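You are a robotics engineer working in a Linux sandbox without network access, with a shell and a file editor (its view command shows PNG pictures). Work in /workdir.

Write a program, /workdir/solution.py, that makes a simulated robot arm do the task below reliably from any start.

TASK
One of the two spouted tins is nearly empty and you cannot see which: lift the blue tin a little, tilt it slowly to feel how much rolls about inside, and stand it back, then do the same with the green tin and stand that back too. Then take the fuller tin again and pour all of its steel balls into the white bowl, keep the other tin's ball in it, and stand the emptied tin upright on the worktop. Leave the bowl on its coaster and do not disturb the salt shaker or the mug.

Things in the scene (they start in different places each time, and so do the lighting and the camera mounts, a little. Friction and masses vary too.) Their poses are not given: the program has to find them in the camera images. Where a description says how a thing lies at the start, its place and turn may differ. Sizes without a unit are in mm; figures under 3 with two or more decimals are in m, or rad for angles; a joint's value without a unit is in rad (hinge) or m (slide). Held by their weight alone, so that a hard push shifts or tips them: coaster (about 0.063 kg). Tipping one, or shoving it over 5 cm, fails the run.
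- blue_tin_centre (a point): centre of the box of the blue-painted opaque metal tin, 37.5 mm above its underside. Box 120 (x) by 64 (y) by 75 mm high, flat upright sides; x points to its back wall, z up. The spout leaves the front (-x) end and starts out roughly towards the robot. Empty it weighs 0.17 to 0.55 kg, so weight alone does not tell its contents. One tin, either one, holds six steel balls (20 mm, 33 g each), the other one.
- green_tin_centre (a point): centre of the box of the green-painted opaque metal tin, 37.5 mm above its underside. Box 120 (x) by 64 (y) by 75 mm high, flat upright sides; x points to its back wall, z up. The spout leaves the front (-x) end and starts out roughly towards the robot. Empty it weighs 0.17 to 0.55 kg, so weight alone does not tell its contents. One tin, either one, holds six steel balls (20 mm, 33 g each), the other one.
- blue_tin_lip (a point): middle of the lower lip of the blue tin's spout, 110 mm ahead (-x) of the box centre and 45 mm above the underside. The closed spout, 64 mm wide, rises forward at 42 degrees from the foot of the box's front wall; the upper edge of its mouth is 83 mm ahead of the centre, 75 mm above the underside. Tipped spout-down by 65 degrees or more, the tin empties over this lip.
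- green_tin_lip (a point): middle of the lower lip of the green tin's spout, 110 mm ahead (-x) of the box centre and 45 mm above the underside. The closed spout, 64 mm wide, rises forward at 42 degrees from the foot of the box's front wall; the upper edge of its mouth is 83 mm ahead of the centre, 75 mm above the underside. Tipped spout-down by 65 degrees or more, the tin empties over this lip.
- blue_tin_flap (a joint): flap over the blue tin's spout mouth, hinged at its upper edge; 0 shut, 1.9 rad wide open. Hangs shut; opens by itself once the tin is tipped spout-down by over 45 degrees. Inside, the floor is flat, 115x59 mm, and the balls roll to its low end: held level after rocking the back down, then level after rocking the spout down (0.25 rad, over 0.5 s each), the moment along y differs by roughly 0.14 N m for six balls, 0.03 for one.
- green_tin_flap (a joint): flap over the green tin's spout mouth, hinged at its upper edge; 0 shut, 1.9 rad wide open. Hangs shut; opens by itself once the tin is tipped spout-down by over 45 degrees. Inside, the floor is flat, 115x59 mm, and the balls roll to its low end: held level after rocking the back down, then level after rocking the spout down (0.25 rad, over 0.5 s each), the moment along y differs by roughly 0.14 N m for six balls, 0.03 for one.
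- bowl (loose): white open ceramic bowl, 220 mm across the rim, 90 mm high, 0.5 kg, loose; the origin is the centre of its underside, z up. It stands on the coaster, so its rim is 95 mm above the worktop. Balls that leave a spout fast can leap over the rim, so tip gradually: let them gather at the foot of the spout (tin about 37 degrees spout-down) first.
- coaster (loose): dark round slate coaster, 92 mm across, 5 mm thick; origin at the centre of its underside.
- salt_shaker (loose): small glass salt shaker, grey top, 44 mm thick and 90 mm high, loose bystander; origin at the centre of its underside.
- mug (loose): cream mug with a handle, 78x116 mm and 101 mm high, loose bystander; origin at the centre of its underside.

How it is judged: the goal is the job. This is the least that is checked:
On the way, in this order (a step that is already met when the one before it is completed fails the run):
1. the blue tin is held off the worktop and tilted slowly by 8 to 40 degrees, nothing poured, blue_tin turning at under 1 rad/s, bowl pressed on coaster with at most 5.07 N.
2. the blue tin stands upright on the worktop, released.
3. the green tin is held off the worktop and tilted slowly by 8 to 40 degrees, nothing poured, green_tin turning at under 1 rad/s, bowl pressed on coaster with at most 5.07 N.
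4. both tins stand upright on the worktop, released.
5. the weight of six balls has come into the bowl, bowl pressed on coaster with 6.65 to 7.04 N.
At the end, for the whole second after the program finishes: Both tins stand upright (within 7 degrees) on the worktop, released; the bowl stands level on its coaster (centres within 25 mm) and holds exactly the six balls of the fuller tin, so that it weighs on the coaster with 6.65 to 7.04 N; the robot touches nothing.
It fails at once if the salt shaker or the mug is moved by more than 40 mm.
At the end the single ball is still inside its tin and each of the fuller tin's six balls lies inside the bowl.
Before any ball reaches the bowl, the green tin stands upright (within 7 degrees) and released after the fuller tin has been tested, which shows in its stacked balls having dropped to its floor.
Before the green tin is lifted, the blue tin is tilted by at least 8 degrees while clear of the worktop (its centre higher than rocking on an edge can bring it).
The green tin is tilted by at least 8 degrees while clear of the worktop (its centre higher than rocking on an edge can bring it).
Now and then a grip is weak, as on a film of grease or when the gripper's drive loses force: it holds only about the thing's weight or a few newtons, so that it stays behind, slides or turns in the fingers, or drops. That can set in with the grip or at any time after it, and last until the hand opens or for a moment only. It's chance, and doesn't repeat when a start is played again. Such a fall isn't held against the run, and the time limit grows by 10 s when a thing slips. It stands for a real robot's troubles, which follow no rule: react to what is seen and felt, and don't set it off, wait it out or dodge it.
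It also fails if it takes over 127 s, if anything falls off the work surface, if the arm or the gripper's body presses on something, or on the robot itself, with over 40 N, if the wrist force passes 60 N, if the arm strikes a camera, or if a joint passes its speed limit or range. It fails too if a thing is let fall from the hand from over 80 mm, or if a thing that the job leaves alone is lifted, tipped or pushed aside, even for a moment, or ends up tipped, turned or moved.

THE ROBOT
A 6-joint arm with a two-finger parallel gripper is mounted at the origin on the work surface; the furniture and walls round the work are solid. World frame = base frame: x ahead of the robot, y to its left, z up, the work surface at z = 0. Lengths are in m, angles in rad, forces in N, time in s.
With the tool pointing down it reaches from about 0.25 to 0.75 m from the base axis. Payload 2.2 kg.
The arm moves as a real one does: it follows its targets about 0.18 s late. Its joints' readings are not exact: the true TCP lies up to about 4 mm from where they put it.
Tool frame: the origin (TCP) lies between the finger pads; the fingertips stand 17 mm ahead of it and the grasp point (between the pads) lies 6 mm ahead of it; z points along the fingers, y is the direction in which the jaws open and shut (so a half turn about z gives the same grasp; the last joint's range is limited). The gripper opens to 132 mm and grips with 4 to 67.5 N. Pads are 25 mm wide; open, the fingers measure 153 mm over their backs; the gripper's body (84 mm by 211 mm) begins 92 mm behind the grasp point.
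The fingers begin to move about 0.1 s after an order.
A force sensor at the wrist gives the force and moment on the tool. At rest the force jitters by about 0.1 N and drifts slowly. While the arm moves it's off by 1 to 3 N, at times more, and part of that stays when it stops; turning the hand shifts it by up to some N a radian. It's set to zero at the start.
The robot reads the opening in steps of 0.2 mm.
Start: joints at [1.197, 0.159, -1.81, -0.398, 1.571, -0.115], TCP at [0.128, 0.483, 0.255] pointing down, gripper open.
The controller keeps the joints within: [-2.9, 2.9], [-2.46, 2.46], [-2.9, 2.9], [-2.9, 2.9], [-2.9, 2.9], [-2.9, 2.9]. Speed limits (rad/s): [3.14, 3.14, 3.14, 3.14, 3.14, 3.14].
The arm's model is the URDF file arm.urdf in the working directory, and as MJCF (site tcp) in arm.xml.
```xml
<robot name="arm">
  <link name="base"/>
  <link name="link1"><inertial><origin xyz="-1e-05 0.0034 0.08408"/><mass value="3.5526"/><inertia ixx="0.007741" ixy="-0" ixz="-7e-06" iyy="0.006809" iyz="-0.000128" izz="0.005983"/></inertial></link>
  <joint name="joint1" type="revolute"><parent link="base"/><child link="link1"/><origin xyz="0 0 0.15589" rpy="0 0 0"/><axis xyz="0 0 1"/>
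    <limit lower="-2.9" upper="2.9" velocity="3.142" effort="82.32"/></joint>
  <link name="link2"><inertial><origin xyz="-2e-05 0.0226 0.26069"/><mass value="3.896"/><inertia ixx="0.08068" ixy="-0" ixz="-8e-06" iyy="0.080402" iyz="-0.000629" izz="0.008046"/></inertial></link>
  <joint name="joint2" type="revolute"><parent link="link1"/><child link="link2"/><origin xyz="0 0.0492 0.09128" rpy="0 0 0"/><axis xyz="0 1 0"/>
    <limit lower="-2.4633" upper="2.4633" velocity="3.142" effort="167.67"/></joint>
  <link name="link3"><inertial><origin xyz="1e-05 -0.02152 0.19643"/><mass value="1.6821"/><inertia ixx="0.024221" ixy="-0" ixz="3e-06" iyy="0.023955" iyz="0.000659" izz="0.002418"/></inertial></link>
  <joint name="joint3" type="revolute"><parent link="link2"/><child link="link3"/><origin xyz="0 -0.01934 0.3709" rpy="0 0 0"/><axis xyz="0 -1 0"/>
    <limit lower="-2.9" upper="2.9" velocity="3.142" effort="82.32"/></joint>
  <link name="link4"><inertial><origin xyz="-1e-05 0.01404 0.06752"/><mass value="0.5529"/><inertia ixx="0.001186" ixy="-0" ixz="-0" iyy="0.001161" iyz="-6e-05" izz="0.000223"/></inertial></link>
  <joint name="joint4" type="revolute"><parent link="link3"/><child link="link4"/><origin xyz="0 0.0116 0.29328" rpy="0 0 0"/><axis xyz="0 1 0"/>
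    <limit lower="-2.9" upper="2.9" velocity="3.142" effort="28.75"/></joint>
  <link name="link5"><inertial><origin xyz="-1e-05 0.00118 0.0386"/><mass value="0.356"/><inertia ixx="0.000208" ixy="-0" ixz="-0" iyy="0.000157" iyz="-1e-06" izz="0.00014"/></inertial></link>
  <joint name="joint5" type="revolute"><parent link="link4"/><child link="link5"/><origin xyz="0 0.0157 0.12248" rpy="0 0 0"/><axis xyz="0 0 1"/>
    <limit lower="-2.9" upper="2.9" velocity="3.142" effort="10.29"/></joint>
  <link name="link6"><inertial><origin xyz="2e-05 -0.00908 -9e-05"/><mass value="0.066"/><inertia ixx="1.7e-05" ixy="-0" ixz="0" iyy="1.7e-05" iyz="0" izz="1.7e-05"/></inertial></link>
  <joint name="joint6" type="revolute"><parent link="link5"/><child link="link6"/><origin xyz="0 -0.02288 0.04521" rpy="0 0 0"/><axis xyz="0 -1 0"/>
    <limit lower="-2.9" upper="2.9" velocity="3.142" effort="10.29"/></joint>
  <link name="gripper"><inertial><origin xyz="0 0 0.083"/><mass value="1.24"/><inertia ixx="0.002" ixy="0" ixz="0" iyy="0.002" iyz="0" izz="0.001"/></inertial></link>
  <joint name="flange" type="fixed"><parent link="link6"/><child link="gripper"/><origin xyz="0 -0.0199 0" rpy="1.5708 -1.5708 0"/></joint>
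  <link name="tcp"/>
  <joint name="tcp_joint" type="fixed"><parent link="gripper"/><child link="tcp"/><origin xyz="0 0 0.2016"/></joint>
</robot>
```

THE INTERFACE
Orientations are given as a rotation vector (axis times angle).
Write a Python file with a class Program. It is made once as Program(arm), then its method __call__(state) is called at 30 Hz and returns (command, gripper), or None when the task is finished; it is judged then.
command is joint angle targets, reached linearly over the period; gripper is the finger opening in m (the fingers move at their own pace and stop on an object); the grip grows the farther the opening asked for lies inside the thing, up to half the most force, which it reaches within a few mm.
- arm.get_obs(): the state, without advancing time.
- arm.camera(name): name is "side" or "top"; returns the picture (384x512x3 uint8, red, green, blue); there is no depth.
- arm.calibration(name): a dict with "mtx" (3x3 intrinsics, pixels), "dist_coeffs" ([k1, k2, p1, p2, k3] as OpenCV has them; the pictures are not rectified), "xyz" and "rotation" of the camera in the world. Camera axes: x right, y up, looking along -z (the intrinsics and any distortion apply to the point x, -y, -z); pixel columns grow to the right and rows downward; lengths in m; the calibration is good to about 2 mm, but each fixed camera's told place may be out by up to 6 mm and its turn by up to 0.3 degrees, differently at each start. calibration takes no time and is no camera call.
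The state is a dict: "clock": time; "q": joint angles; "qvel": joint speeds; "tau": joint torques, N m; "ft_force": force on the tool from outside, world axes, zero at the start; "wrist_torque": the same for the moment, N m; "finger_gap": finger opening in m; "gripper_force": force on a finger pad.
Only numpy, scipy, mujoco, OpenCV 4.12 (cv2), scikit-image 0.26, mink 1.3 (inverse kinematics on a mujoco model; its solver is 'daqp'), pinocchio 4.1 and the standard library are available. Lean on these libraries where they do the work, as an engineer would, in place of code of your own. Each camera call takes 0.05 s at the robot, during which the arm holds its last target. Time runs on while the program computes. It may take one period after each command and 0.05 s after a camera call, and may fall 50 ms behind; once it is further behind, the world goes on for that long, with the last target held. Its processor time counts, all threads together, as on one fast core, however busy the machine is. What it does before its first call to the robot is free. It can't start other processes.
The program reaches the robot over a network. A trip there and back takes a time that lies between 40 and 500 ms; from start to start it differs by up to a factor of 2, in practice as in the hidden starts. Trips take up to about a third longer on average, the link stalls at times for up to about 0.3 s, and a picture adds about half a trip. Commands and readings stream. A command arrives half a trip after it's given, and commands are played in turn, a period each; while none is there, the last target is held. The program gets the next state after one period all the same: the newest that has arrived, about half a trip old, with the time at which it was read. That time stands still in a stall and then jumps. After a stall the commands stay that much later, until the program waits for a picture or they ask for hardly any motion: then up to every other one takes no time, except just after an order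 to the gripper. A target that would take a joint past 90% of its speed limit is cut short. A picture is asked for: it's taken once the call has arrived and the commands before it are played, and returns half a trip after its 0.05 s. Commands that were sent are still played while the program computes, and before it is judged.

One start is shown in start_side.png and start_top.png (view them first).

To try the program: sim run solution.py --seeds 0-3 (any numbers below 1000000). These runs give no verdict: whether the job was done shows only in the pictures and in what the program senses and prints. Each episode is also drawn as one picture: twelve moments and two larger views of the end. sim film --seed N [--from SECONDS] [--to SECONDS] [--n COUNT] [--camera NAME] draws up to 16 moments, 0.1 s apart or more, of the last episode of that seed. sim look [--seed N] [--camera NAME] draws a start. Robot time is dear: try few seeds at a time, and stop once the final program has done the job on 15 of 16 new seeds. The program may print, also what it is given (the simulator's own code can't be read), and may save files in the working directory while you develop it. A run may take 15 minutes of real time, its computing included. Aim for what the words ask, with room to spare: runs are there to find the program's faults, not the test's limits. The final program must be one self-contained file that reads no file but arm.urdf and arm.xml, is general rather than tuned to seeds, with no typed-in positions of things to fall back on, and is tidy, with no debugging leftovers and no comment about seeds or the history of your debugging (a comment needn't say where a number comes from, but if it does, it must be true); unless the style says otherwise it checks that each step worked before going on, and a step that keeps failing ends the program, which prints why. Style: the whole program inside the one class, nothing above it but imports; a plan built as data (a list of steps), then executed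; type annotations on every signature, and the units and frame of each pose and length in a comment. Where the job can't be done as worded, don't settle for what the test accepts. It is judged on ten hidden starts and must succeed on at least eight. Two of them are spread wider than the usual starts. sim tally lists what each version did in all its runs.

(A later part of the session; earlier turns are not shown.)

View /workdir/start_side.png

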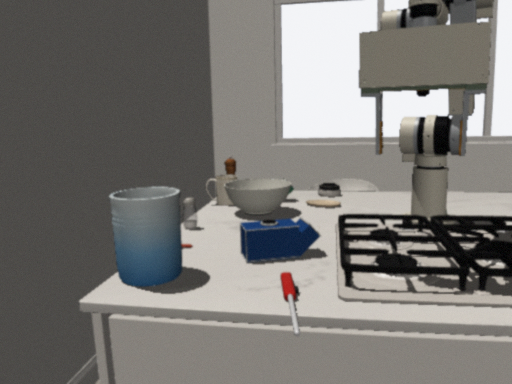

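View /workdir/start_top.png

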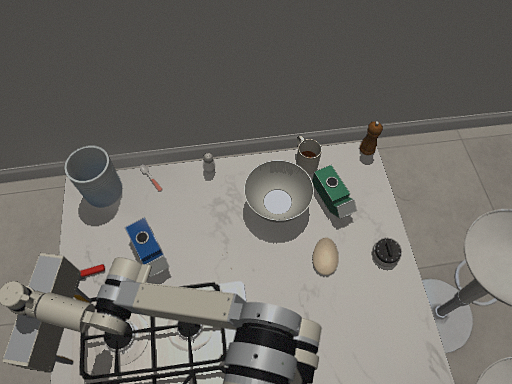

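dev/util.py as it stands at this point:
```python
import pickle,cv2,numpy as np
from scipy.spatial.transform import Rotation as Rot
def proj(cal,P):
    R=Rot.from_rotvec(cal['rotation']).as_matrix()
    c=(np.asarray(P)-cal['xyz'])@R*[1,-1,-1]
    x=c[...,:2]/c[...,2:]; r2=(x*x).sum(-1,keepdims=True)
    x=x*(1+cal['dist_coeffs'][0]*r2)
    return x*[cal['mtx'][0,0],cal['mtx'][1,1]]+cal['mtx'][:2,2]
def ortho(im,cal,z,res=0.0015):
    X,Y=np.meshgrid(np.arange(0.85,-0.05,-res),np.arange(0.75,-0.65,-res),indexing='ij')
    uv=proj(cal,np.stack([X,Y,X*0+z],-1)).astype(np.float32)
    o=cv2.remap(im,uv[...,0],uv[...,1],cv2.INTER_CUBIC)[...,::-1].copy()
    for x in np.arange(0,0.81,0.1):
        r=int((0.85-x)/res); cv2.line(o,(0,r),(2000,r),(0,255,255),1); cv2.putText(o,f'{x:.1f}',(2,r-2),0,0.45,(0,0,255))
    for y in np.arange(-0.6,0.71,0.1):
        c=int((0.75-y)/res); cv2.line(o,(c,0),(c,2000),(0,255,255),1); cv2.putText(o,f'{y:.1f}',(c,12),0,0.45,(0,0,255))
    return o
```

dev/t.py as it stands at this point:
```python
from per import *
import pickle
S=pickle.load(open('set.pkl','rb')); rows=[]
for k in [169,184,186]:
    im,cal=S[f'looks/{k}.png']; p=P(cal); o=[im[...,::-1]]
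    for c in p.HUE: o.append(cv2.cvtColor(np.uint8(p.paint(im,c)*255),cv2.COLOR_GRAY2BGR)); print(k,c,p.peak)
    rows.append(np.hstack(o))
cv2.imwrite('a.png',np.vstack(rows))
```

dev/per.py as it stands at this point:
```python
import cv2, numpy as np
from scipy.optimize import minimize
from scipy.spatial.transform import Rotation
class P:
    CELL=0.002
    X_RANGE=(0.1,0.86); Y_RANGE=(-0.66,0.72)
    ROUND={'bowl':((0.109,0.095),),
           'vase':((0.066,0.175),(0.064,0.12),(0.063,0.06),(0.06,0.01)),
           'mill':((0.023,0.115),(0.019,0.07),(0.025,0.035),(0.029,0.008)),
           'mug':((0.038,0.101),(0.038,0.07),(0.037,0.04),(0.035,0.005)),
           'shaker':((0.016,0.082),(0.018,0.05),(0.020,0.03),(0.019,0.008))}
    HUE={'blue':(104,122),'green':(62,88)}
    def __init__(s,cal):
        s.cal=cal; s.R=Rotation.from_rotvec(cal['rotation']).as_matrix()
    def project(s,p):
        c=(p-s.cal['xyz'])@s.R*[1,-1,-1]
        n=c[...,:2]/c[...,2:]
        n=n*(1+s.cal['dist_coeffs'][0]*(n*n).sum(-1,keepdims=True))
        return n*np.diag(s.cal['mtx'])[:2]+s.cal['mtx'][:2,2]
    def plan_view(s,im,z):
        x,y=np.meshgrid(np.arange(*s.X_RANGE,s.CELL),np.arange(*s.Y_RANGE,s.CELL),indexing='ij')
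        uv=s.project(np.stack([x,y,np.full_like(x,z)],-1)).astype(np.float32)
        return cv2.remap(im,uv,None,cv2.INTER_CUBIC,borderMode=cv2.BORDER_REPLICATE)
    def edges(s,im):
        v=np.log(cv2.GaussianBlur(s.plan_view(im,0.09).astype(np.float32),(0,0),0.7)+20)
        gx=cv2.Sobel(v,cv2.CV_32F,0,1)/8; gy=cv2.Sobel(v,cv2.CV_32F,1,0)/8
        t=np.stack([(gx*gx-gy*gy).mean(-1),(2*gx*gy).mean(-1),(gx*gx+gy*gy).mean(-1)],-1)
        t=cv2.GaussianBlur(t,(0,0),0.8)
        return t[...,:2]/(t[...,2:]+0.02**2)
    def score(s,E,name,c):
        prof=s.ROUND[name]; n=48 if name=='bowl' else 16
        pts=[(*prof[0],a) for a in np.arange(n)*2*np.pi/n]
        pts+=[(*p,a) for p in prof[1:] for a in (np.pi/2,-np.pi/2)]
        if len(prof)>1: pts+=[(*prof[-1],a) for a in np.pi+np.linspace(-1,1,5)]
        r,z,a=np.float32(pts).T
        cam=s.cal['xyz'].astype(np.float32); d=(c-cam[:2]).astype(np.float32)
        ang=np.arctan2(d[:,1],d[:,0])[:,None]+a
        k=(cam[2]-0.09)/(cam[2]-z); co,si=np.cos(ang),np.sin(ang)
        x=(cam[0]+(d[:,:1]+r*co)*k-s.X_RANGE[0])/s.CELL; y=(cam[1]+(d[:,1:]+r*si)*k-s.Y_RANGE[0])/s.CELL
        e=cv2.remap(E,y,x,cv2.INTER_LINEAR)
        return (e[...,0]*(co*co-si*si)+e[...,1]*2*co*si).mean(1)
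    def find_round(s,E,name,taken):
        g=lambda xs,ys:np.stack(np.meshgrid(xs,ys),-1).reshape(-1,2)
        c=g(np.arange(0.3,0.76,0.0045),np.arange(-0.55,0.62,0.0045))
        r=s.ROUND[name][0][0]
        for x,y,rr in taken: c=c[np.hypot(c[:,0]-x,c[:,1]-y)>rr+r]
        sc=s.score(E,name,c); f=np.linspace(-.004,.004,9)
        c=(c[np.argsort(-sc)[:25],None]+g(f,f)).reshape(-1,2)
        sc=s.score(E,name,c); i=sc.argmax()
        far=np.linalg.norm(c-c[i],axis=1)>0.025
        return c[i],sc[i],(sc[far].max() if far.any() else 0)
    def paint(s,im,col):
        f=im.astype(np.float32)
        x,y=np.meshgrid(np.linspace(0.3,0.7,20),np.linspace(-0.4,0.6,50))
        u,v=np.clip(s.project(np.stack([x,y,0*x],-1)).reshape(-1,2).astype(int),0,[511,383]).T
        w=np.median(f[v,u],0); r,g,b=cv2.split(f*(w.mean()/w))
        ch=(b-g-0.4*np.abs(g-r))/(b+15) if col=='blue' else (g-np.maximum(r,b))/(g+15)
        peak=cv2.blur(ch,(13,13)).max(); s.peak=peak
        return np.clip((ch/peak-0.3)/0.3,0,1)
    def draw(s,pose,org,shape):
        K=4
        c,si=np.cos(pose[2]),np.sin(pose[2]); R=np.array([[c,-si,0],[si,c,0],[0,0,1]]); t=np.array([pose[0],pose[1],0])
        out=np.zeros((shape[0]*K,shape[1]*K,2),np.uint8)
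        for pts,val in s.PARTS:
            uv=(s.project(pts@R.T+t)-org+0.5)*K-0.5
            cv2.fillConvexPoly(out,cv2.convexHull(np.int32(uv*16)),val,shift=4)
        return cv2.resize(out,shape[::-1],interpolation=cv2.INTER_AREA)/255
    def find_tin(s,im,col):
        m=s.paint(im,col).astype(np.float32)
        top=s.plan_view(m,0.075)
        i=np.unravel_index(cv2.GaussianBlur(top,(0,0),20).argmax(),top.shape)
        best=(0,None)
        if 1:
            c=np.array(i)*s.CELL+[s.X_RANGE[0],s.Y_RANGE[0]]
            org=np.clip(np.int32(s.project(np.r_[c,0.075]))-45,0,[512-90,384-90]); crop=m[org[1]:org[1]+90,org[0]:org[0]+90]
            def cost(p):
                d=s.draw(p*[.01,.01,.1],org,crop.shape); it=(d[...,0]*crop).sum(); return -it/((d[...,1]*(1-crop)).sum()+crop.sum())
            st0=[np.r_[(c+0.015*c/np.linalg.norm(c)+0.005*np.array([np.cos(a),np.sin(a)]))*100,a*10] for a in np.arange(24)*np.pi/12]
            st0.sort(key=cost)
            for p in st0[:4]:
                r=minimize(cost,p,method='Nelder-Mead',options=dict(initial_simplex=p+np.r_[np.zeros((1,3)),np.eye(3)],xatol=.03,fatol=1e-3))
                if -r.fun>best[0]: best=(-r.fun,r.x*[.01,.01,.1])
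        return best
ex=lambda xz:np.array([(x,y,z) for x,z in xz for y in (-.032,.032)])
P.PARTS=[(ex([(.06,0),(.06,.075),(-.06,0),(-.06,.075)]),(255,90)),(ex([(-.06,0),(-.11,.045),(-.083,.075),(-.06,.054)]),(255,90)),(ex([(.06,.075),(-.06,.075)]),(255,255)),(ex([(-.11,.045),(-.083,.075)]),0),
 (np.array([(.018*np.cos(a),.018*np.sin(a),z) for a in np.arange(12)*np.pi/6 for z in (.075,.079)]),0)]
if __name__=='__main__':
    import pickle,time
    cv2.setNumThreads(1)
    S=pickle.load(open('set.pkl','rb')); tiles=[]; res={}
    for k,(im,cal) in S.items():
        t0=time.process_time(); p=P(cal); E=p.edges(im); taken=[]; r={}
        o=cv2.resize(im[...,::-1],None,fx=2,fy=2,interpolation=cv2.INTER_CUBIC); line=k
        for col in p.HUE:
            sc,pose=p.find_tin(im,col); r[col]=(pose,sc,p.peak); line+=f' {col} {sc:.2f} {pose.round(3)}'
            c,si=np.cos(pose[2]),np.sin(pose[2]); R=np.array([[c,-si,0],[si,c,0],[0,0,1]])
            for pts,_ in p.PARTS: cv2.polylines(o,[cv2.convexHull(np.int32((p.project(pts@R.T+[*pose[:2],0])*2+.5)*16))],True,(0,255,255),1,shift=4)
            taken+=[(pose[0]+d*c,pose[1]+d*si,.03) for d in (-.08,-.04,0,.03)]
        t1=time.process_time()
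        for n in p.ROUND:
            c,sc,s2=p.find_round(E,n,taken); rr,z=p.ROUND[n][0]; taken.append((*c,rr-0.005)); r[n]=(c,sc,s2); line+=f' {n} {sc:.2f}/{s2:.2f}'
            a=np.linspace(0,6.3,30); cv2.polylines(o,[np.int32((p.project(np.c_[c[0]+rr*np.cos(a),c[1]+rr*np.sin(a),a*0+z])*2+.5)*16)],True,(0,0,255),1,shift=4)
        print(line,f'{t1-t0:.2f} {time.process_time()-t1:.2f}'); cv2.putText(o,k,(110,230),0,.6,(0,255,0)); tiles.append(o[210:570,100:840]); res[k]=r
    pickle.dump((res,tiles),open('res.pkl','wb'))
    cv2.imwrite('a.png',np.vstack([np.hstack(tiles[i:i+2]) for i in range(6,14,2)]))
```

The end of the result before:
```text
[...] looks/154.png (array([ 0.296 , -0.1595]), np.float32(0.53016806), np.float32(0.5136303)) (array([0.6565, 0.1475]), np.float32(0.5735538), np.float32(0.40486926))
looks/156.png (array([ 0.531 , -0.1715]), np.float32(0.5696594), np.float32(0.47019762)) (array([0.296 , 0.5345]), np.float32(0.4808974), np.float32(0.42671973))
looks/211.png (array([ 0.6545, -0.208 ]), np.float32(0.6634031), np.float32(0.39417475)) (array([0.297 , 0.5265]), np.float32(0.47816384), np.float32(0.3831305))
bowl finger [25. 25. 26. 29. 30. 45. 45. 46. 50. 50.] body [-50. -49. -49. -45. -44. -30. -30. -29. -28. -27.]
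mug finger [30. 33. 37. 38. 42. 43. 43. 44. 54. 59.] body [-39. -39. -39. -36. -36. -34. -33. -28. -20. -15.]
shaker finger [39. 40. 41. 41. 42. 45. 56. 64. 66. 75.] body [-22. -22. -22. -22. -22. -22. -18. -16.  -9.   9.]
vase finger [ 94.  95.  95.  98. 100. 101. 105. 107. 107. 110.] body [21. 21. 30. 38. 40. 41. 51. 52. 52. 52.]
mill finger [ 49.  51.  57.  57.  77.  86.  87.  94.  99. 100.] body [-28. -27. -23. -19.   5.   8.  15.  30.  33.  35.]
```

```bash
cd /workdir/dev; cat > t.py <<'E'
from per import *
from util import proj
import pickle,mujoco
res,_=pickle.load(open('res.pkl','rb')); o=[]
for k in range(6):
    d=pickle.load(open(f'cap{k}.pkl','rb')); s=d['cal']['side']; im=cv2.resize(d['side'][0][...,::-1],None,fx=5,fy=5,interpolation=cv2.INTER_CUBIC)
    row=[]
    for n,zs,r in (('mill',(.12,.14,.16),.023),('vase',(.16,.18),.066)):
        c=res[f'cap{k}'][n][0]; a=np.linspace(0,6.3,30)
        for z in zs: cv2.polylines(im,[np.int32(proj(s,np.c_[c[0]+r*np.cos(a),c[1]+r*np.sin(a),a*0+z])*5+2)],True,(0,255,0),1)
        u,v=np.int32(proj(s,np.r_[c,.14])*5); row.append(im[v-150:v+150,u-150:u+150].copy())
    o.append(np.vstack(row))
cv2.imwrite('a.png',np.hstack(o))
m=mujoco.MjModel.from_xml_path('../arm.xml'); d=mujoco.MjData(m); d.qpos[:]=[0,0.159,-1.81,-0.398,1.571,0]; mujoco.mj_kinematics(m,d); print(d.site_xpos,d.site_xmat.reshape(3,3).round(2))
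E
python3 t.py
```

View /workdir/dev/a.png

```text
[[0.49669864 0.05721051 0.25525418]] [[ 1. -0. -0.]
 [-0. -1.  0.]
 [-0. -0. -1.]]
```

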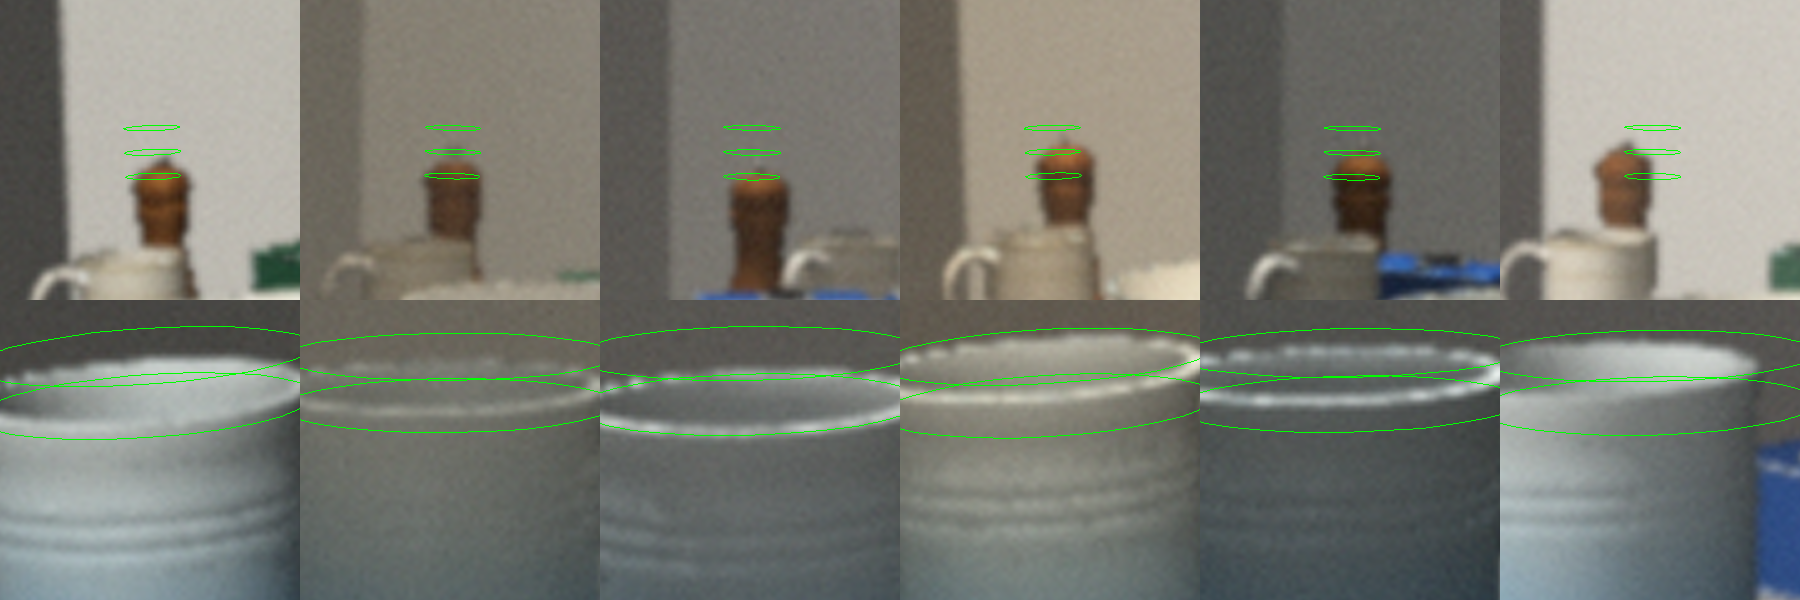

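```bash
cd /workdir; cat > solution.py <<'E'
import itertools
from typing import Any, Callable, Generator, Optional

import cv2
import mink
import mujoco
import numpy as np
from scipy.interpolate import PchipInterpolator
from scipy.optimize import minimize
from scipy.spatial.transform import Rotation


class Program:
    Command = tuple[np.ndarray, float]
    Motion = Generator[Command, None, Any]

    class Fault(Exception):
        """A step did not work."""

    PERIOD = 1 / 30
    ATTEMPTS = 4
    GRASP_AHEAD = 0.006
    TRAVEL_Z = 0.24
    LOOKOUT_TURN = 1.55
    TIN_WIDTH = 0.064
    LIP = np.array([-0.110, 0.0, 0.045])
    SQUEEZE = 0.05
    CARRY_Z = 0.125
    ROCK = 0.28
    CELL = 0.002
    AREA = np.array([[0.1, -0.66], [0.86, 0.72]])
    EDGE_Z = 0.09
    OUTLINES = {
        "bowl": ((0.109, 0.095),),
        "vase": ((0.066, 0.172), (0.064, 0.12), (0.063, 0.06), (0.06, 0.01)),
        "mill": ((0.023, 0.115), (0.019, 0.07), (0.025, 0.035), (0.029, 0.008)),
        "mug": ((0.038, 0.101), (0.038, 0.07), (0.037, 0.04), (0.035, 0.005)),
        "shaker": ((0.016, 0.082), (0.018, 0.05), (0.020, 0.03), (0.019, 0.008)),
    }
    HULLS = (
        ("bowl", 1.0, ((0.110, 0.095), (0.104, 0.075), (0.092, 0.05), (0.072, 0.025))),
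        ("vase", 1.0, ((0.07, 0.175), (0.068, 0.15), (0.067, 0.12), (0.066, 0.09), (0.066, 0.06))),
        ("mill", 1.0, ((0.006, 0.146), (0.018, 0.134), (0.025, 0.115), (0.023, 0.08), (0.027, 0.04))),
        ("mug", 1.0, ((0.02, 0.101), (0.04, 0.101), (0.04, 0.07), (0.04, 0.04))),
        ("mug", 0.002, ((0.06, 0.092), (0.077, 0.065))),
        ("shaker", 1.0, ((0.014, 0.09), (0.02, 0.07), (0.022, 0.04))),
    )
    # tilt, lip along, lip z, seconds
    POUR = ((0.0, 0.0, 0.170, 0.0), (20.0, 0.0, 0.135, 1.2), (37.0, 0.005, 0.105, 1.2),
            (44.0, 0.008, 0.096, 1.0), (55.0, 0.012, 0.088, 1.8), (66.0, 0.012, 0.085, 1.2),
            (78.0, 0.012, 0.085, 1.0))

    def __init__(self, arm: Any) -> None:
        cv2.setNumThreads(1)
        self.model = mujoco.MjModel.from_xml_path("arm.xml")
        self.config = mink.Configuration(self.model)
        self.task = mink.FrameTask("tcp", "site", position_cost=1.0, orientation_cost=0.3)
        self.limits = [mink.ConfigurationLimit(self.model, min_distance_from_limits=0.05)]
        self.arm = arm
        self.state = arm.get_obs()
        self.cameras = {name: arm.calibration(name) for name in ("top", "side")}
        self.q = np.array(self.state["q"])
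        self.home = self.q.copy()
        self.opening = 0.11
        self.pose = None
        self.holding = False
        self.tins = {}
        self.things = {}
        self.shift = {}
        self.steps = self.execute([
            ("survey the worktop", self.survey, ()),
            ("feel the blue tin", self.feel, ("blue",)),
            ("feel the green tin", self.feel, ("green",)),
            ("pour the fuller tin", self.pour, ()),
        ])

    def __call__(self, state: dict) -> Optional[Command]:
        self.state = state
        return next(self.steps, None)

    def note(self, *a) -> None:
        print(f"{self.state['clock']:.1f}", *a)

    def execute(self, plan: list) -> Motion:
        for title, action, arguments in plan:
            for _ in range(self.ATTEMPTS):
                try:
                    yield from action(*arguments)
                    break
                except self.Fault as fault:
                    self.note(f"{title}: {fault}")
                    yield from self.recover()
            else:
                print(f"Giving up: could not {title}.")
                return

    def recover(self) -> Motion:
        self.holding = False
        yield from self.wait(0.5)
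        self.picture("side")
        self.picture("top")
        if self.pose is not None:
            if self.state["finger_gap"] > 0.05:
                yield from self.stand()
            else:
                yield from self.withdraw()
        yield from self.look()

    def survey(self) -> Motion:
        yield from self.look()

    def look(self) -> Motion:
        q = self.home.copy()
        q[0] = self.LOOKOUT_TURN * (1 if self.q[0] > -0.2 else -1)
        yield from self.swing(q)
        image = self.picture("top")
        for colour in ("blue", "green"):
            pose, fit = self.find_tin(image, colour)
            self.note(colour, pose.round(4), round(fit, 2))
            if fit < 0.6:
                raise self.Fault(f"the {colour} tin is not seen standing upright")
            self.tins[colour] = pose
        if not self.things:
            self.find_things(image)
            self.note({k: v.round(3) for k, v in self.things.items()})

    def feel(self, colour: str) -> Motion:
        yield from self.take(colour)
        level = self.pose.copy()
        axis = self.frame(level)[:3, 1]
        moments = []
        for tilt in (-self.ROCK, self.ROCK):
            yield from self.glide(level + [0, 0, 0, 0, tilt], 1.0)
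            yield from self.wait(0.7)
            yield from self.glide(level, 1.0)
            yield from self.settle()
            force, moment = yield from self.sense(0.4)
            moments.append(moment @ axis)
        self.shift[colour] = moments[0] - moments[1]
        self.note(colour, "shift", np.round(moments, 3), round(self.shift[colour], 3), force.round(2))
        yield from self.stand()
        yield from self.look()

    def pour(self) -> Motion:
        colour = max(self.shift, key=self.shift.get)
        yield from self.take(colour)
        start = self.pose.copy()
        carry, tipping = self.plan_pour(colour)
        yield from self.follow(carry, [0.8, 1.0, 1.3])
        yield from self.settle()
        self.note("over", *(x.round(3) for x in (yield from self.sense(0.3))))
        self.picture("top"); self.picture("side")
        yield from self.follow(tipping, [row[3] for row in self.POUR[1:]])
        yield from self.wait(1.0)
        self.picture("top"); self.picture("side")
        yield from self.follow(tipping[-2::-1] + [carry[-1]], [0.6, 0.3, 0.3, 0.25, 0.45, 0.7])
        yield from self.settle()
        self.note("after", *(x.round(3) for x in (yield from self.sense(0.3))))
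        yield from self.follow(carry[-2::-1] + [start], [1.3, 1.0, 0.8])
        yield from self.stand()
        yield from self.look()

    def take(self, colour: str) -> Motion:
        self.grip, self.opening, lifted = self.plan_grasp(colour)
        self.gape = self.opening
        self.rest = self.hand_for(self.tins[colour])
        above = self.rest.copy()
        above[2] = self.TRAVEL_Z
        seed = self.home.copy()
        seed[0], seed[5] = np.arctan2(above[1], above[0]), 0.0
        yield from self.swing(self.solve(above, seed, 20), settle=False)
        self.pose = above
        yield from self.glide(self.rest + [0, 0, 0.065, 0, 0], 0.9)
        yield from self.glide(self.rest, 1.2)
        yield from self.settle()
        tare, _ = yield from self.sense(0.2)
        for self.opening in np.linspace(self.opening, self.SQUEEZE, 25):
            yield self.q, self.opening
        yield from self.wait(0.7)
        self.note("grip", self.state["finger_gap"], self.state["gripper_force"])
        self.holding = True
        up = self.rest + [0, 0, lifted[2] - self.rest[2], 0, 0]
        yield from self.glide(up, 1.0)
        if np.linalg.norm(lifted - up) > 1e-4:
            yield from self.glide(lifted, 0.6)
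        yield from self.settle()
        force, moment = yield from self.sense(0.2)
        self.note("weight", (force - tare).round(2), moment.round(3))
        self.picture("top"); self.picture("side")

    def stand(self) -> Motion:
        up = self.rest + [0, 0, self.pose[2] - self.rest[2], 0, 0]
        if np.linalg.norm(self.pose - up) > 1e-4:
            yield from self.glide(up, 0.6)
        yield from self.glide(self.rest + [0, 0, 0.008, 0, 0], 1.0)
        yield from self.glide(self.rest, 0.7)
        yield from self.settle()
        self.holding = False
        self.opening = self.gape
        yield from self.wait(0.6)
        yield from self.withdraw()

    def withdraw(self) -> Motion:
        above = self.pose.copy()
        above[2] = self.TRAVEL_Z
        yield from self.glide(above, 1.2)
        self.pose = None

    # ---- motion

    def tick(self) -> Motion:
        yield self.q, self.opening
        if self.holding and self.state["finger_gap"] < self.TIN_WIDTH - 0.006:
            raise self.Fault("the tin left the fingers")

    def wait(self, seconds: float) -> Motion:
        for _ in range(round(seconds / self.PERIOD)):
            yield from self.tick()

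    def settle(self) -> Motion:
        for _ in range(60):
            yield from self.tick()
            if np.abs(self.state["q"] - self.q).max() < 0.005 and np.abs(self.state["qvel"]).max() < 0.02:
                return

    def sense(self, seconds: float) -> Motion:
        readings = []
        for _ in range(round(seconds / self.PERIOD)):
            yield from self.tick()
            readings.append((self.state["ft_force"], self.state["wrist_torque"]))
        return np.mean(readings, axis=0)

    def swing(self, goal: np.ndarray, settle: bool = True) -> Motion:
        start = self.q
        count = int((0.6 + np.abs(goal - start).max() / 1.2) / self.PERIOD)
        for u in np.arange(1, count + 1) / count:
            self.q = start + (goal - start) * u * u * (3 - 2 * u)
            yield from self.tick()
        if settle:
            yield from self.wait(0.2)

    def glide(self, goal: np.ndarray, seconds: float) -> Motion:
        yield from self.follow([goal], [seconds])

    def follow(self, poses: list, seconds: list) -> Motion:
        times = np.cumsum([0.0, *seconds])
        spline = PchipInterpolator([-1.0, *times, times[-1] + 1], [self.pose, self.pose, *poses, poses[-1]])
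        for self.pose in spline(np.linspace(0, times[-1], round(times[-1] / self.PERIOD) + 1)[1:]):
            self.q = self.solve(self.pose, self.q, 2)
            yield from self.tick()

    def solve(self, hand: np.ndarray, seed: np.ndarray, rounds: int) -> np.ndarray:
        tcp = self.frame(hand) @ [[1, 0, 0, 0], [0, -1, 0, 0], [0, 0, -1, self.GRASP_AHEAD], [0, 0, 0, 1]]
        self.task.set_target(mink.SE3.from_matrix(tcp))
        self.config.update(seed)
        for _ in range(rounds):
            step = mink.solve_ik(self.config, [self.task], 1.0, "daqp", damping=1e-5, limits=self.limits)
            self.config.integrate_inplace(step * min(1.0, 0.4 / (np.abs(step).max() + 1e-9)), 1.0)
        return self.config.q.copy()

    # ---- geometry

    @staticmethod
    def frame(pose: np.ndarray) -> np.ndarray:
        cy, sy, ct, st = np.cos(pose[3]), np.sin(pose[3]), np.cos(pose[4]), np.sin(pose[4])
        return np.array([[cy * ct, -sy, -cy * st, pose[0]], [sy * ct, cy, -sy * st, pose[1]],
                         [st, 0, ct, pose[2]], [0, 0, 0, 1]])

    def hand_for(self, tin: np.ndarray, grip: Optional[np.ndarray] = None) -> np.ndarray:
        along, height, lean = self.grip if grip is None else grip
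        return np.array([*(self.frame(tin) @ [along, 0, height, 1])[:3], tin[3], tin[4] + lean])

    def tin_for(self, hand: np.ndarray, grip: Optional[np.ndarray] = None) -> np.ndarray:
        along, height, lean = self.grip if grip is None else grip
        tin = hand - [0, 0, 0, 0, lean]
        tin[:3] = (self.frame(tin) @ [-along, 0, -height, 1])[:3]
        return tin

    def box_gap(self, pose: np.ndarray, centre: tuple, half: tuple) -> np.ndarray:
        frame = self.frame(pose)
        local = (self.cloud - frame[:3, 3]) @ frame[:3, :3]
        local[:, 1] = np.abs(local[:, 1])
        excess = np.abs(local - centre) - half
        return np.linalg.norm(np.maximum(excess, 0), axis=1) + np.minimum(excess.max(axis=1), 0)

    def risk(self, hand: np.ndarray, opening: float, tin: Optional[np.ndarray] = None) -> float:
        gaps = [self.box_gap(hand, (0, 0, 0.15), (0.042, 0.106, 0.058)),
                self.box_gap(hand, (0, opening / 2 + 0.005, 0.041), (0.0125, 0.0055, 0.052))]
        if tin is not None:
            gaps.append(self.box_gap(tin, (0, 0, 0.0375), (0.06, 0.032, 0.0375)))
            gaps.append(self.box_gap(tin - [0, 0, 0, 0, np.radians(42)], (-0.078, 0, -0.02), (0.034, 0.032, 0.02)))
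        return float((self.cloud_weight * np.exp(-np.min(gaps, axis=0) / 0.005)).max())

    def plan_grasp(self, colour: str) -> tuple:
        tin = self.tins[colour]
        options = []
        for along, height, lean, opening in itertools.product(
                (-0.012, 0.0, -0.024, -0.036), (0.045, 0.053, 0.06), (0.0, 0.12, 0.24), (0.108, 0.098, 0.09, 0.084)):
            grip = np.array([along, height, lean])
            cost = (self.risk(self.hand_for(tin, grip), opening)
                    + 0.5 * np.exp(-(opening - self.TIN_WIDTH) / 2 / 0.005)
                    + 0.02 * ((along + 0.012) / 0.012) ** 2 + 0.01 * ((height - 0.045) / 0.008) ** 2 + 0.2 * lean)
            options.append((cost, grip, opening))
        cost, grip, opening = min(options, key=lambda option: option[0])
        options = []
        for pull, rise in itertools.product((0.0, 0.02, 0.04), (0.055, 0.07)):
            hand = self.hand_for(tin, grip) + [-pull * np.cos(tin[3]), -pull * np.sin(tin[3]), rise, 0, 0]
            rocked = [hand + [0, 0, 0, 0, tilt] for tilt in (-self.ROCK, 0, self.ROCK)]
            risk = max(self.risk(pose, self.TIN_WIDTH, self.tin_for(pose, grip)) for pose in rocked)
            options.append((risk + 0.3 * pull + (rise - 0.055), hand))
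        cost2, lifted = min(options, key=lambda option: option[0])
        self.note("grasp", grip, opening, round(cost, 3), (lifted - self.hand_for(tin, grip)).round(3), round(cost2, 3))
        return grip, opening, lifted

    def plan_pour(self, colour: str) -> tuple:
        bowl = self.things["bowl"]
        options = []
        for turn in np.radians([55, 70, 85, 100, 115, 130, -55, -70, -85, -100, -115]):
            yaw = np.arctan2(bowl[1], bowl[0]) + turn
            poses = []
            for tilt, along, height, _ in self.POUR:
                lip = np.array([bowl[0] + along * np.cos(yaw), bowl[1] + along * np.sin(yaw), height, yaw, np.radians(tilt)])
                poses.append(self.hand_for(np.array([*(self.frame(lip) @ [*-self.LIP, 1])[:3], *lip[3:]])))
            raised = np.array([*self.pose[:2], poses[0][2], *self.pose[3:]])
            carry = [raised, raised + (poses[0] - raised) * [0.5, 0.5, 0, 0.35, 0], poses[0]]
            path = np.array(carry + poses[1:])
            path = np.insert(path, [1, 2], (path[:2] + path[1:3]) / 2, axis=0)
            q, joints, miss = self.q, [], 0.0
            for pose in path:
                q = self.solve(pose, q, 5)
                joints.append(q)
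                miss = max(miss, np.linalg.norm(self.task.compute_error(self.config)))
            joints = np.array(joints)
            risk = max(self.risk(pose, self.TIN_WIDTH, self.tin_for(pose)) for pose in path)
            wrist = np.abs(np.diff(joints[4:, [3, 5]], axis=0)).sum()
            cost = 100 * miss + risk + 0.1 * wrist + 0.3 * np.linalg.norm(poses[0][:2] - raised[:2])
            options.append((cost, carry, poses[1:], (np.degrees(turn), round(miss, 4), round(risk, 3), round(wrist, 2), q.round(2))))
        _, carry, tipping, info = min(options, key=lambda option: option[0])
        self.note("pour", colour, info)
        self.options = options
        return carry, tipping

    # ---- vision

    def picture(self, camera: str) -> np.ndarray:
        return self.arm.camera(camera)

    def project(self, points: np.ndarray, camera: str = "top") -> np.ndarray:
        cal = self.cameras[camera]
        local = (points - cal["xyz"]) @ Rotation.from_rotvec(cal["rotation"]).as_matrix() * [1, -1, -1]
        ray = local[..., :2] / local[..., 2:]
        ray = ray * (1 + cal["dist_coeffs"][0] * (ray * ray).sum(axis=-1, keepdims=True))
        return ray * np.diag(cal["mtx"])[:2] + cal["mtx"][:2, 2]

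    def plan_view(self, image: np.ndarray, height: float) -> np.ndarray:
        x, y = np.meshgrid(*(np.arange(low, high, self.CELL) for low, high in self.AREA.T), indexing="ij")
        pixels = self.project(np.stack([x, y, np.full_like(x, height)], axis=-1)).astype(np.float32)
        return cv2.remap(image, pixels, None, cv2.INTER_CUBIC, borderMode=cv2.BORDER_REPLICATE)

    def paint(self, image: np.ndarray, colour: str, camera: str = "top") -> np.ndarray:
        x, y = np.meshgrid(np.linspace(0.3, 0.7, 20), np.linspace(-0.4, 0.6, 50))
        pixels = self.project(np.stack([x, y, 0 * x], axis=-1), camera).reshape(-1, 2).astype(int)
        u, v = np.clip(pixels, 0, [image.shape[1] - 1, image.shape[0] - 1]).T
        white = np.median(image[v, u], axis=0)
        r, g, b = cv2.split((image * (white.mean() / white)).astype(np.float32))
        if colour == "blue":
            chroma = (b - g - 0.4 * np.abs(g - r)) / (b + 15)
        else:
            chroma = (g - np.maximum(r, b)) / (g + 15)
        return np.clip((chroma / cv2.blur(chroma, (13, 13)).max() - 0.3) / 0.3, 0, 1)

    def draw_tin(self, tin: np.ndarray, corner: np.ndarray, size: int) -> np.ndarray:
        def prism(*profile: tuple) -> np.ndarray:
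            return np.array([(x, y, z) for x, z in profile for y in (-0.032, 0.032)])

        angles = np.arange(12) * np.pi / 6
        parts = ((prism((0.06, 0), (0.06, 0.075), (-0.06, 0), (-0.06, 0.075)), (255, 90)),
                 (prism((-0.06, 0), (-0.11, 0.045), (-0.083, 0.075), (-0.06, 0.054)), (255, 90)),
                 (prism((0.06, 0.075), (-0.06, 0.075)), (255, 255)),
                 (prism((-0.11, 0.045), (-0.083, 0.075)), (0, 0)),
                 (np.c_[0.018 * np.cos(angles), 0.018 * np.sin(angles), np.full(12, 0.077)], (0, 0)))
        frame = self.frame(tin)
        canvas = np.zeros((size * 4, size * 4, 2), np.uint8)
        for points, value in parts:
            pixels = (self.project(points @ frame[:3, :3].T + frame[:3, 3]) - corner + 0.5) * 4 - 0.5
            cv2.fillConvexPoly(canvas, cv2.convexHull(np.int32(pixels * 16)), value, shift=4)
        return cv2.resize(canvas, (size, size), interpolation=cv2.INTER_AREA) / 255

    def find_tin(self, image: np.ndarray, colour: str) -> tuple:
        mask, size = self.paint(image, colour), 90
        density = cv2.GaussianBlur(self.plan_view(mask, 0.075), (0, 0), 20)
        spot = self.AREA[0] + self.CELL * np.array(np.unravel_index(density.argmax(), density.shape))
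        corner = np.int32(self.project(np.array([*spot, 0.075]))) - size // 2
        corner = np.clip(corner, 0, np.array(mask.shape[::-1]) - size)
        seen = mask[corner[1]:corner[1] + size, corner[0]:corner[0] + size]

        def pose(step: np.ndarray) -> np.ndarray:
            return np.array([spot[0] + 0.01 * step[0], spot[1] + 0.01 * step[1], 0, 0.1 * step[2], 0])

        def misfit(step: np.ndarray) -> float:
            may, must = self.draw_tin(pose(step), corner, size).transpose(2, 0, 1)
            return -(may * seen).sum() / ((must * (1 - seen)).sum() + seen.sum())

        starts = sorted((np.array([1.5, 0, 10 * yaw]) for yaw in np.radians(np.arange(-165, 181, 15))), key=misfit)
        fits = [minimize(misfit, start, method="Nelder-Mead", options={
            "initial_simplex": start + np.eye(4, 3), "xatol": 0.03, "fatol": 1e-3}) for start in starts[:4]]
        best = min(fits, key=lambda fit: fit.fun)
        return pose(best.x), -best.fun

    def edge_field(self, image: np.ndarray) -> np.ndarray:
        view = np.log(cv2.GaussianBlur(self.plan_view(image, self.EDGE_Z).astype(np.float32), (0, 0), 0.7) + 20)
        gx, gy = cv2.Sobel(view, cv2.CV_32F, 0, 1) / 8, cv2.Sobel(view, cv2.CV_32F, 1, 0) / 8
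        tensor = np.stack([gx * gx - gy * gy, 2 * gx * gy, gx * gx + gy * gy], axis=-1).mean(axis=2)
        tensor = cv2.GaussianBlur(tensor, (0, 0), 0.8)
        return tensor[..., :2] / (tensor[..., 2:] + 0.02 ** 2)

    def outline_match(self, edges: np.ndarray, rings: tuple, centres: np.ndarray) -> np.ndarray:
        samples = [(*rings[0], a) for a in np.linspace(0, 2 * np.pi, 16 if rings[1:] else 48, endpoint=False)]
        samples += [(*ring, a) for ring in rings[1:] for a in (np.pi / 2, -np.pi / 2)]
        samples += [(*ring, a) for ring in rings[1:][-1:] for a in np.pi + np.linspace(-1, 1, 5)]
        radius, height, angle = np.float32(samples).T
        eye = np.float32(self.cameras["top"]["xyz"])
        dx, dy = np.float32(centres - eye[:2]).T[..., None]
        normal = np.arctan2(dy, dx) + angle
        cos, sin, scale = np.cos(normal), np.sin(normal), (eye[2] - self.EDGE_Z) / (eye[2] - height)
        rows = np.float32((eye[0] + (dx + radius * cos) * scale - self.AREA[0, 0]) / self.CELL)
        columns = np.float32((eye[1] + (dy + radius * sin) * scale - self.AREA[0, 1]) / self.CELL)
        found = cv2.remap(edges, columns, rows, cv2.INTER_LINEAR)
        return (found[..., 0] * (cos * cos - sin * sin) + found[..., 1] * 2 * cos * sin).mean(axis=1)

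    def find_things(self, image: np.ndarray) -> None:
        edges = self.edge_field(image)
        free = np.mgrid[0.34:0.76:0.0045, -0.55:0.62:0.0045].reshape(2, -1).T
        nudges = np.mgrid[-0.004:0.004:9j, -0.004:0.004:9j].reshape(2, -1).T
        taken = [((self.frame(tin) @ [x, 0, 0, 1])[:2], 0.03)
                 for tin in self.tins.values() for x in (-0.08, -0.04, 0, 0.03)]
        for name, rings in self.OUTLINES.items():
            centres = free[np.all([np.linalg.norm(free - c, axis=1) > r + rings[0][0] for c, r in taken], axis=0)]
            best = np.argsort(self.outline_match(edges, rings, centres))[-25:]
            centres = (centres[best, None] + nudges).reshape(-1, 2)
            match = self.outline_match(edges, rings, centres)
            self.things[name] = centres[match.argmax()]
            taken.append((self.things[name], rings[0][0] - 0.005))
        points = [(*(self.things[name] + radius * np.array([np.cos(a), np.sin(a)])), height, weight)
                  for name, weight, rings in self.HULLS for radius, height in rings
                  for a in np.linspace(0, 2 * np.pi, 8 + int(radius * 400), endpoint=False)]
        self.cloud, self.cloud_weight = np.array(points)[:, :3], np.array(points)[:, 3]
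E
cat > dev/wrap.txt <<'E'


import pickle, os, sys, traceback
_Base = Program
class Program(_Base):
    def __init__(self, arm):
        self.log=[]; self.pics=[]
        super().__init__(arm)
        self.tag='%05d'%(int(abs(self.cameras['top']['xyz'][0])*1e7)%100000)
        print('tag',self.tag)
    def picture(self, camera):
        im=super().picture(camera)
        self.pics.append(dict(t=self.state['clock'],cam=camera,im=im,pose=None if self.pose is None else self.pose.copy(),grip=np.copy(getattr(self,'grip',None)),tins=dict(self.tins),things=dict(self.things)))
        return im
    def save(self):
        pickle.dump(dict(log=self.log,pics=self.pics,cal=self.cameras),open(f'/workdir/dev/log_{self.tag}.pkl','wb'))
    def __call__(self,state):
        try: r=super().__call__(state)
        except Exception:
            print(traceback.format_exc()); r=None
        self.log.append(dict(state,cmd=self.q.copy(),open=self.opening,pose=None if self.pose is None else self.pose.copy()))
        if r is None or len(self.log)%90==0: self.save()
        return r
E
cat > dev/go.sh <<'E'
cd /workdir; cat solution.py dev/wrap.txt > dev/logged.py; sim run dev/logged.py --seeds $1
E
cat > dev/offline.py <<'E'
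import sys,pickle,time,numpy as np,os
os.chdir('/workdir'); sys.path.insert(0,'.')
from solution import Program
S=pickle.load(open('dev/set.pkl','rb'))
class Arm:
    def __init__(s,c): s.c=c
    def get_obs(s): return dict(clock=0,q=np.array([1.197,0.159,-1.81,-0.398,1.571,-0.115]))
    def calibration(s,n): return s.c
for k in list(S)[:int(sys.argv[1])]:
    im,cal=S[k]; p=Program(Arm(cal)); print(k)
    for c in ('blue','green'): p.tins[c]=p.find_tin(im,c)[0]
    p.find_things(im)
    for c in p.tins:
        t=time.process_time(); p.grip,o,p.pose=p.plan_grasp(c); s=p.home.copy(); s[0]=np.arctan2(p.pose[1],p.pose[0]); p.q=p.solve(p.pose,s,20); t1=time.process_time(); p.plan_pour(c)
    if k=='looks/100.png':
        print(t1-t,time.process_time()-t1)
        for o in p.options: print(round(o[0],3),o[3])
E
OMP_NUM_THREADS=1 python3 dev/offline.py 8 | sed 's/np.float64//g'
```

```text
looks/100.png
0.0 grasp [-0.012  0.045  0.   ] 0.108 0.006 [0.    0.    0.055 0.    0.   ] 0.0
0.0 pour blue ((-70.0), (0.0), 0.01, (1.41), array([ 0.33,  0.97, -1.9 , -1.65,  0.22,  1.21]))
0.0 grasp [-0.024  0.045  0.   ] 0.09 0.109 [0.    0.    0.055 0.    0.   ] 0.013
0.0 pour green ((-70.0), (0.0), 0.01, (1.41), array([ 0.33,  0.99, -1.89, -1.65,  0.22,  1.23]))
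0.025187259999999934 0.06925093999999998
4.392 ((55.0), (0.0407), 0.01, (1.94), array([-0.41,  1.06, -2.02, -2.08,  2.85, -0.98]))
4.527 ((70.0), (0.0418), 0.01, (2.12), array([-0.43,  0.63, -1.82, -0.31,  2.85, -2.16]))
0.378 ((85.0), (0.0), 0.011, (2.44), array([-0.4 ,  0.78, -1.32,  0.52,  2.72, -2.65]))
0.402 ((100.0), (0.0), 0.011, (2.68), array([-0.36,  0.98, -0.86,  0.94,  2.52, -2.84]))
7.037 ((115.0), (0.0663), 0.011, (2.72), array([-0.3 ,  1.18, -0.38,  1.22,  2.32, -2.85]))
13.943 ((130.0), (0.1354), 0.011, (2.67), array([-0.23,  1.34, -0.03,  1.43,  2.13, -2.85]))
0.327 ((-55.0), (0.0), 0.01, (2.41), array([ 0.31,  1.24, -1.73, -2.43,  0.41,  0.5 ]))
0.224 ((-70.0), (0.0), 0.01, (1.41), array([ 0.33,  0.99, -1.89, -1.65,  0.22,  1.23]))
0.299 ((-85.0), (0.0), 0.011, (2.16), array([ 0.33,  0.74, -1.55, -0.01,  0.28,  2.29]))
0.338 ((-100.0), (0.0), 0.011, (2.54), array([ 0.3 ,  0.93, -0.99,  0.74,  0.46,  2.7 ]))
1.443 ((-115.0), (0.0106), 0.011, (2.91), array([ 0.26,  1.19, -0.4 ,  1.2 ,  0.67,  2.85]))
looks/101.png
0.0 grasp [-0.012  0.045  0.   ] 0.108 0.008 [0.    0.    0.055 0.    0.   ] 0.0
0.0 pour blue ((-70.0), (0.0), 0.01, (1.67), array([ 0.41,  0.75, -2.33, -1.56,  0.21,  1.52]))
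0.0 grasp [-0.012  0.045  0.   ] 0.108 0.006 [0.    0.    0.055 0.    0.   ] 0.0
0.0 pour green ((-70.0), (0.0), 0.01, (1.67), array([ 0.41,  0.75, -2.33, -1.56,  0.21,  1.52]))
looks/102.png
0.0 grasp [-0.012  0.045  0.   ] 0.108 0.006 [0.    0.    0.055 0.    0.   ] 0.0
0.0 pour blue ((-70.0), (0.0), 0.01, (1.72), array([ 0.52,  0.74, -2.35, -1.54,  0.21,  1.54]))
0.0 grasp [-0.012  0.045  0.   ] 0.108 0.006 [0.    0.    0.055 0.    0.   ] 0.0
0.0 pour green ((-70.0), (0.0), 0.01, (1.72), array([ 0.52,  0.74, -2.35, -1.54,  0.21,  1.54]))
looks/103.png
0.0 grasp [-0.012  0.045  0.   ] 0.108 0.006 [0.    0.    0.055 0.    0.   ] 0.0
0.0 pour blue ((-70.0), (0.0), 0.011, (1.43), array([ 0.39,  1.  , -1.82, -1.64,  0.23,  1.17]))
0.0 grasp [-0.012  0.045  0.   ] 0.108 0.006 [0.    0.    0.055 0.    0.   ] 0.0
0.0 pour green ((-70.0), (0.0), 0.011, (1.43), array([ 0.39,  1.  , -1.82, -1.64,  0.23,  1.17]))
looks/104.png
0.0 grasp [-0.012  0.045  0.   ] 0.108 0.006 [0.    0.    0.055 0.    0.   ] 0.0
0.0 pour blue ((-70.0), (0.0), 0.011, (1.41), array([ 0.29,  0.92, -2.03, -1.66,  0.22,  1.28]))
0.0 grasp [-0.024  0.045  0.   ] 0.098 0.075 [0.    0.    0.055 0.    0.   ] 0.003
0.0 pour green ((-70.0), (0.0), 0.011, (1.4), array([ 0.29,  0.94, -2.02, -1.66,  0.22,  1.3 ]))
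looks/105.png
0.0 grasp [-0.012  0.045  0.   ] 0.108 0.006 [0.    0.    0.055 0.    0.   ] 0.002
0.0 pour blue ((-70.0), (0.0), 0.011, (1.41), array([ 0.4 ,  0.91, -2.05, -1.66,  0.22,  1.29]))
0.0 grasp [-0.012  0.045  0.   ] 0.108 0.008 [0.    0.    0.055 0.    0.   ] 0.001
0.0 pour green ((-70.0), (0.0), 0.011, (1.41), array([ 0.4 ,  0.91, -2.05, -1.66,  0.22,  1.29]))
looks/106.png
0.0 grasp [-0.012  0.045  0.   ] 0.108 0.006 [0.    0.    0.055 0.    0.   ] 0.0
0.0 pour blue ((-70.0), (0.0), 0.01, (1.59), array([ 0.52,  0.78, -2.29, -1.59,  0.21,  1.48]))
0.0 grasp [-0.012  0.045  0.   ] 0.108 0.006 [0.    0.    0.055 0.    0.   ] 0.0
0.0 pour green ((-70.0), (0.0), 0.01, (1.59), array([ 0.52,  0.78, -2.29, -1.59,  0.21,  1.48]))
looks/107.png
0.0 grasp [-0.012  0.045  0.   ] 0.108 0.006 [0.    0.    0.055 0.    0.   ] 0.0
0.0 pour blue ((-70.0), (0.0), 0.011, (1.45), array([ 0.31,  0.84, -2.19, -1.63,  0.21,  1.39]))
0.0 grasp [-0.012  0.045  0.   ] 0.108 0.006 [0.    0.    0.055 0.    0.   ] 0.001
0.0 pour green ((-70.0), (0.0), 0.011, (1.45), array([ 0.31,  0.84, -2.19, -1.63,  0.21,  1.39]))
```

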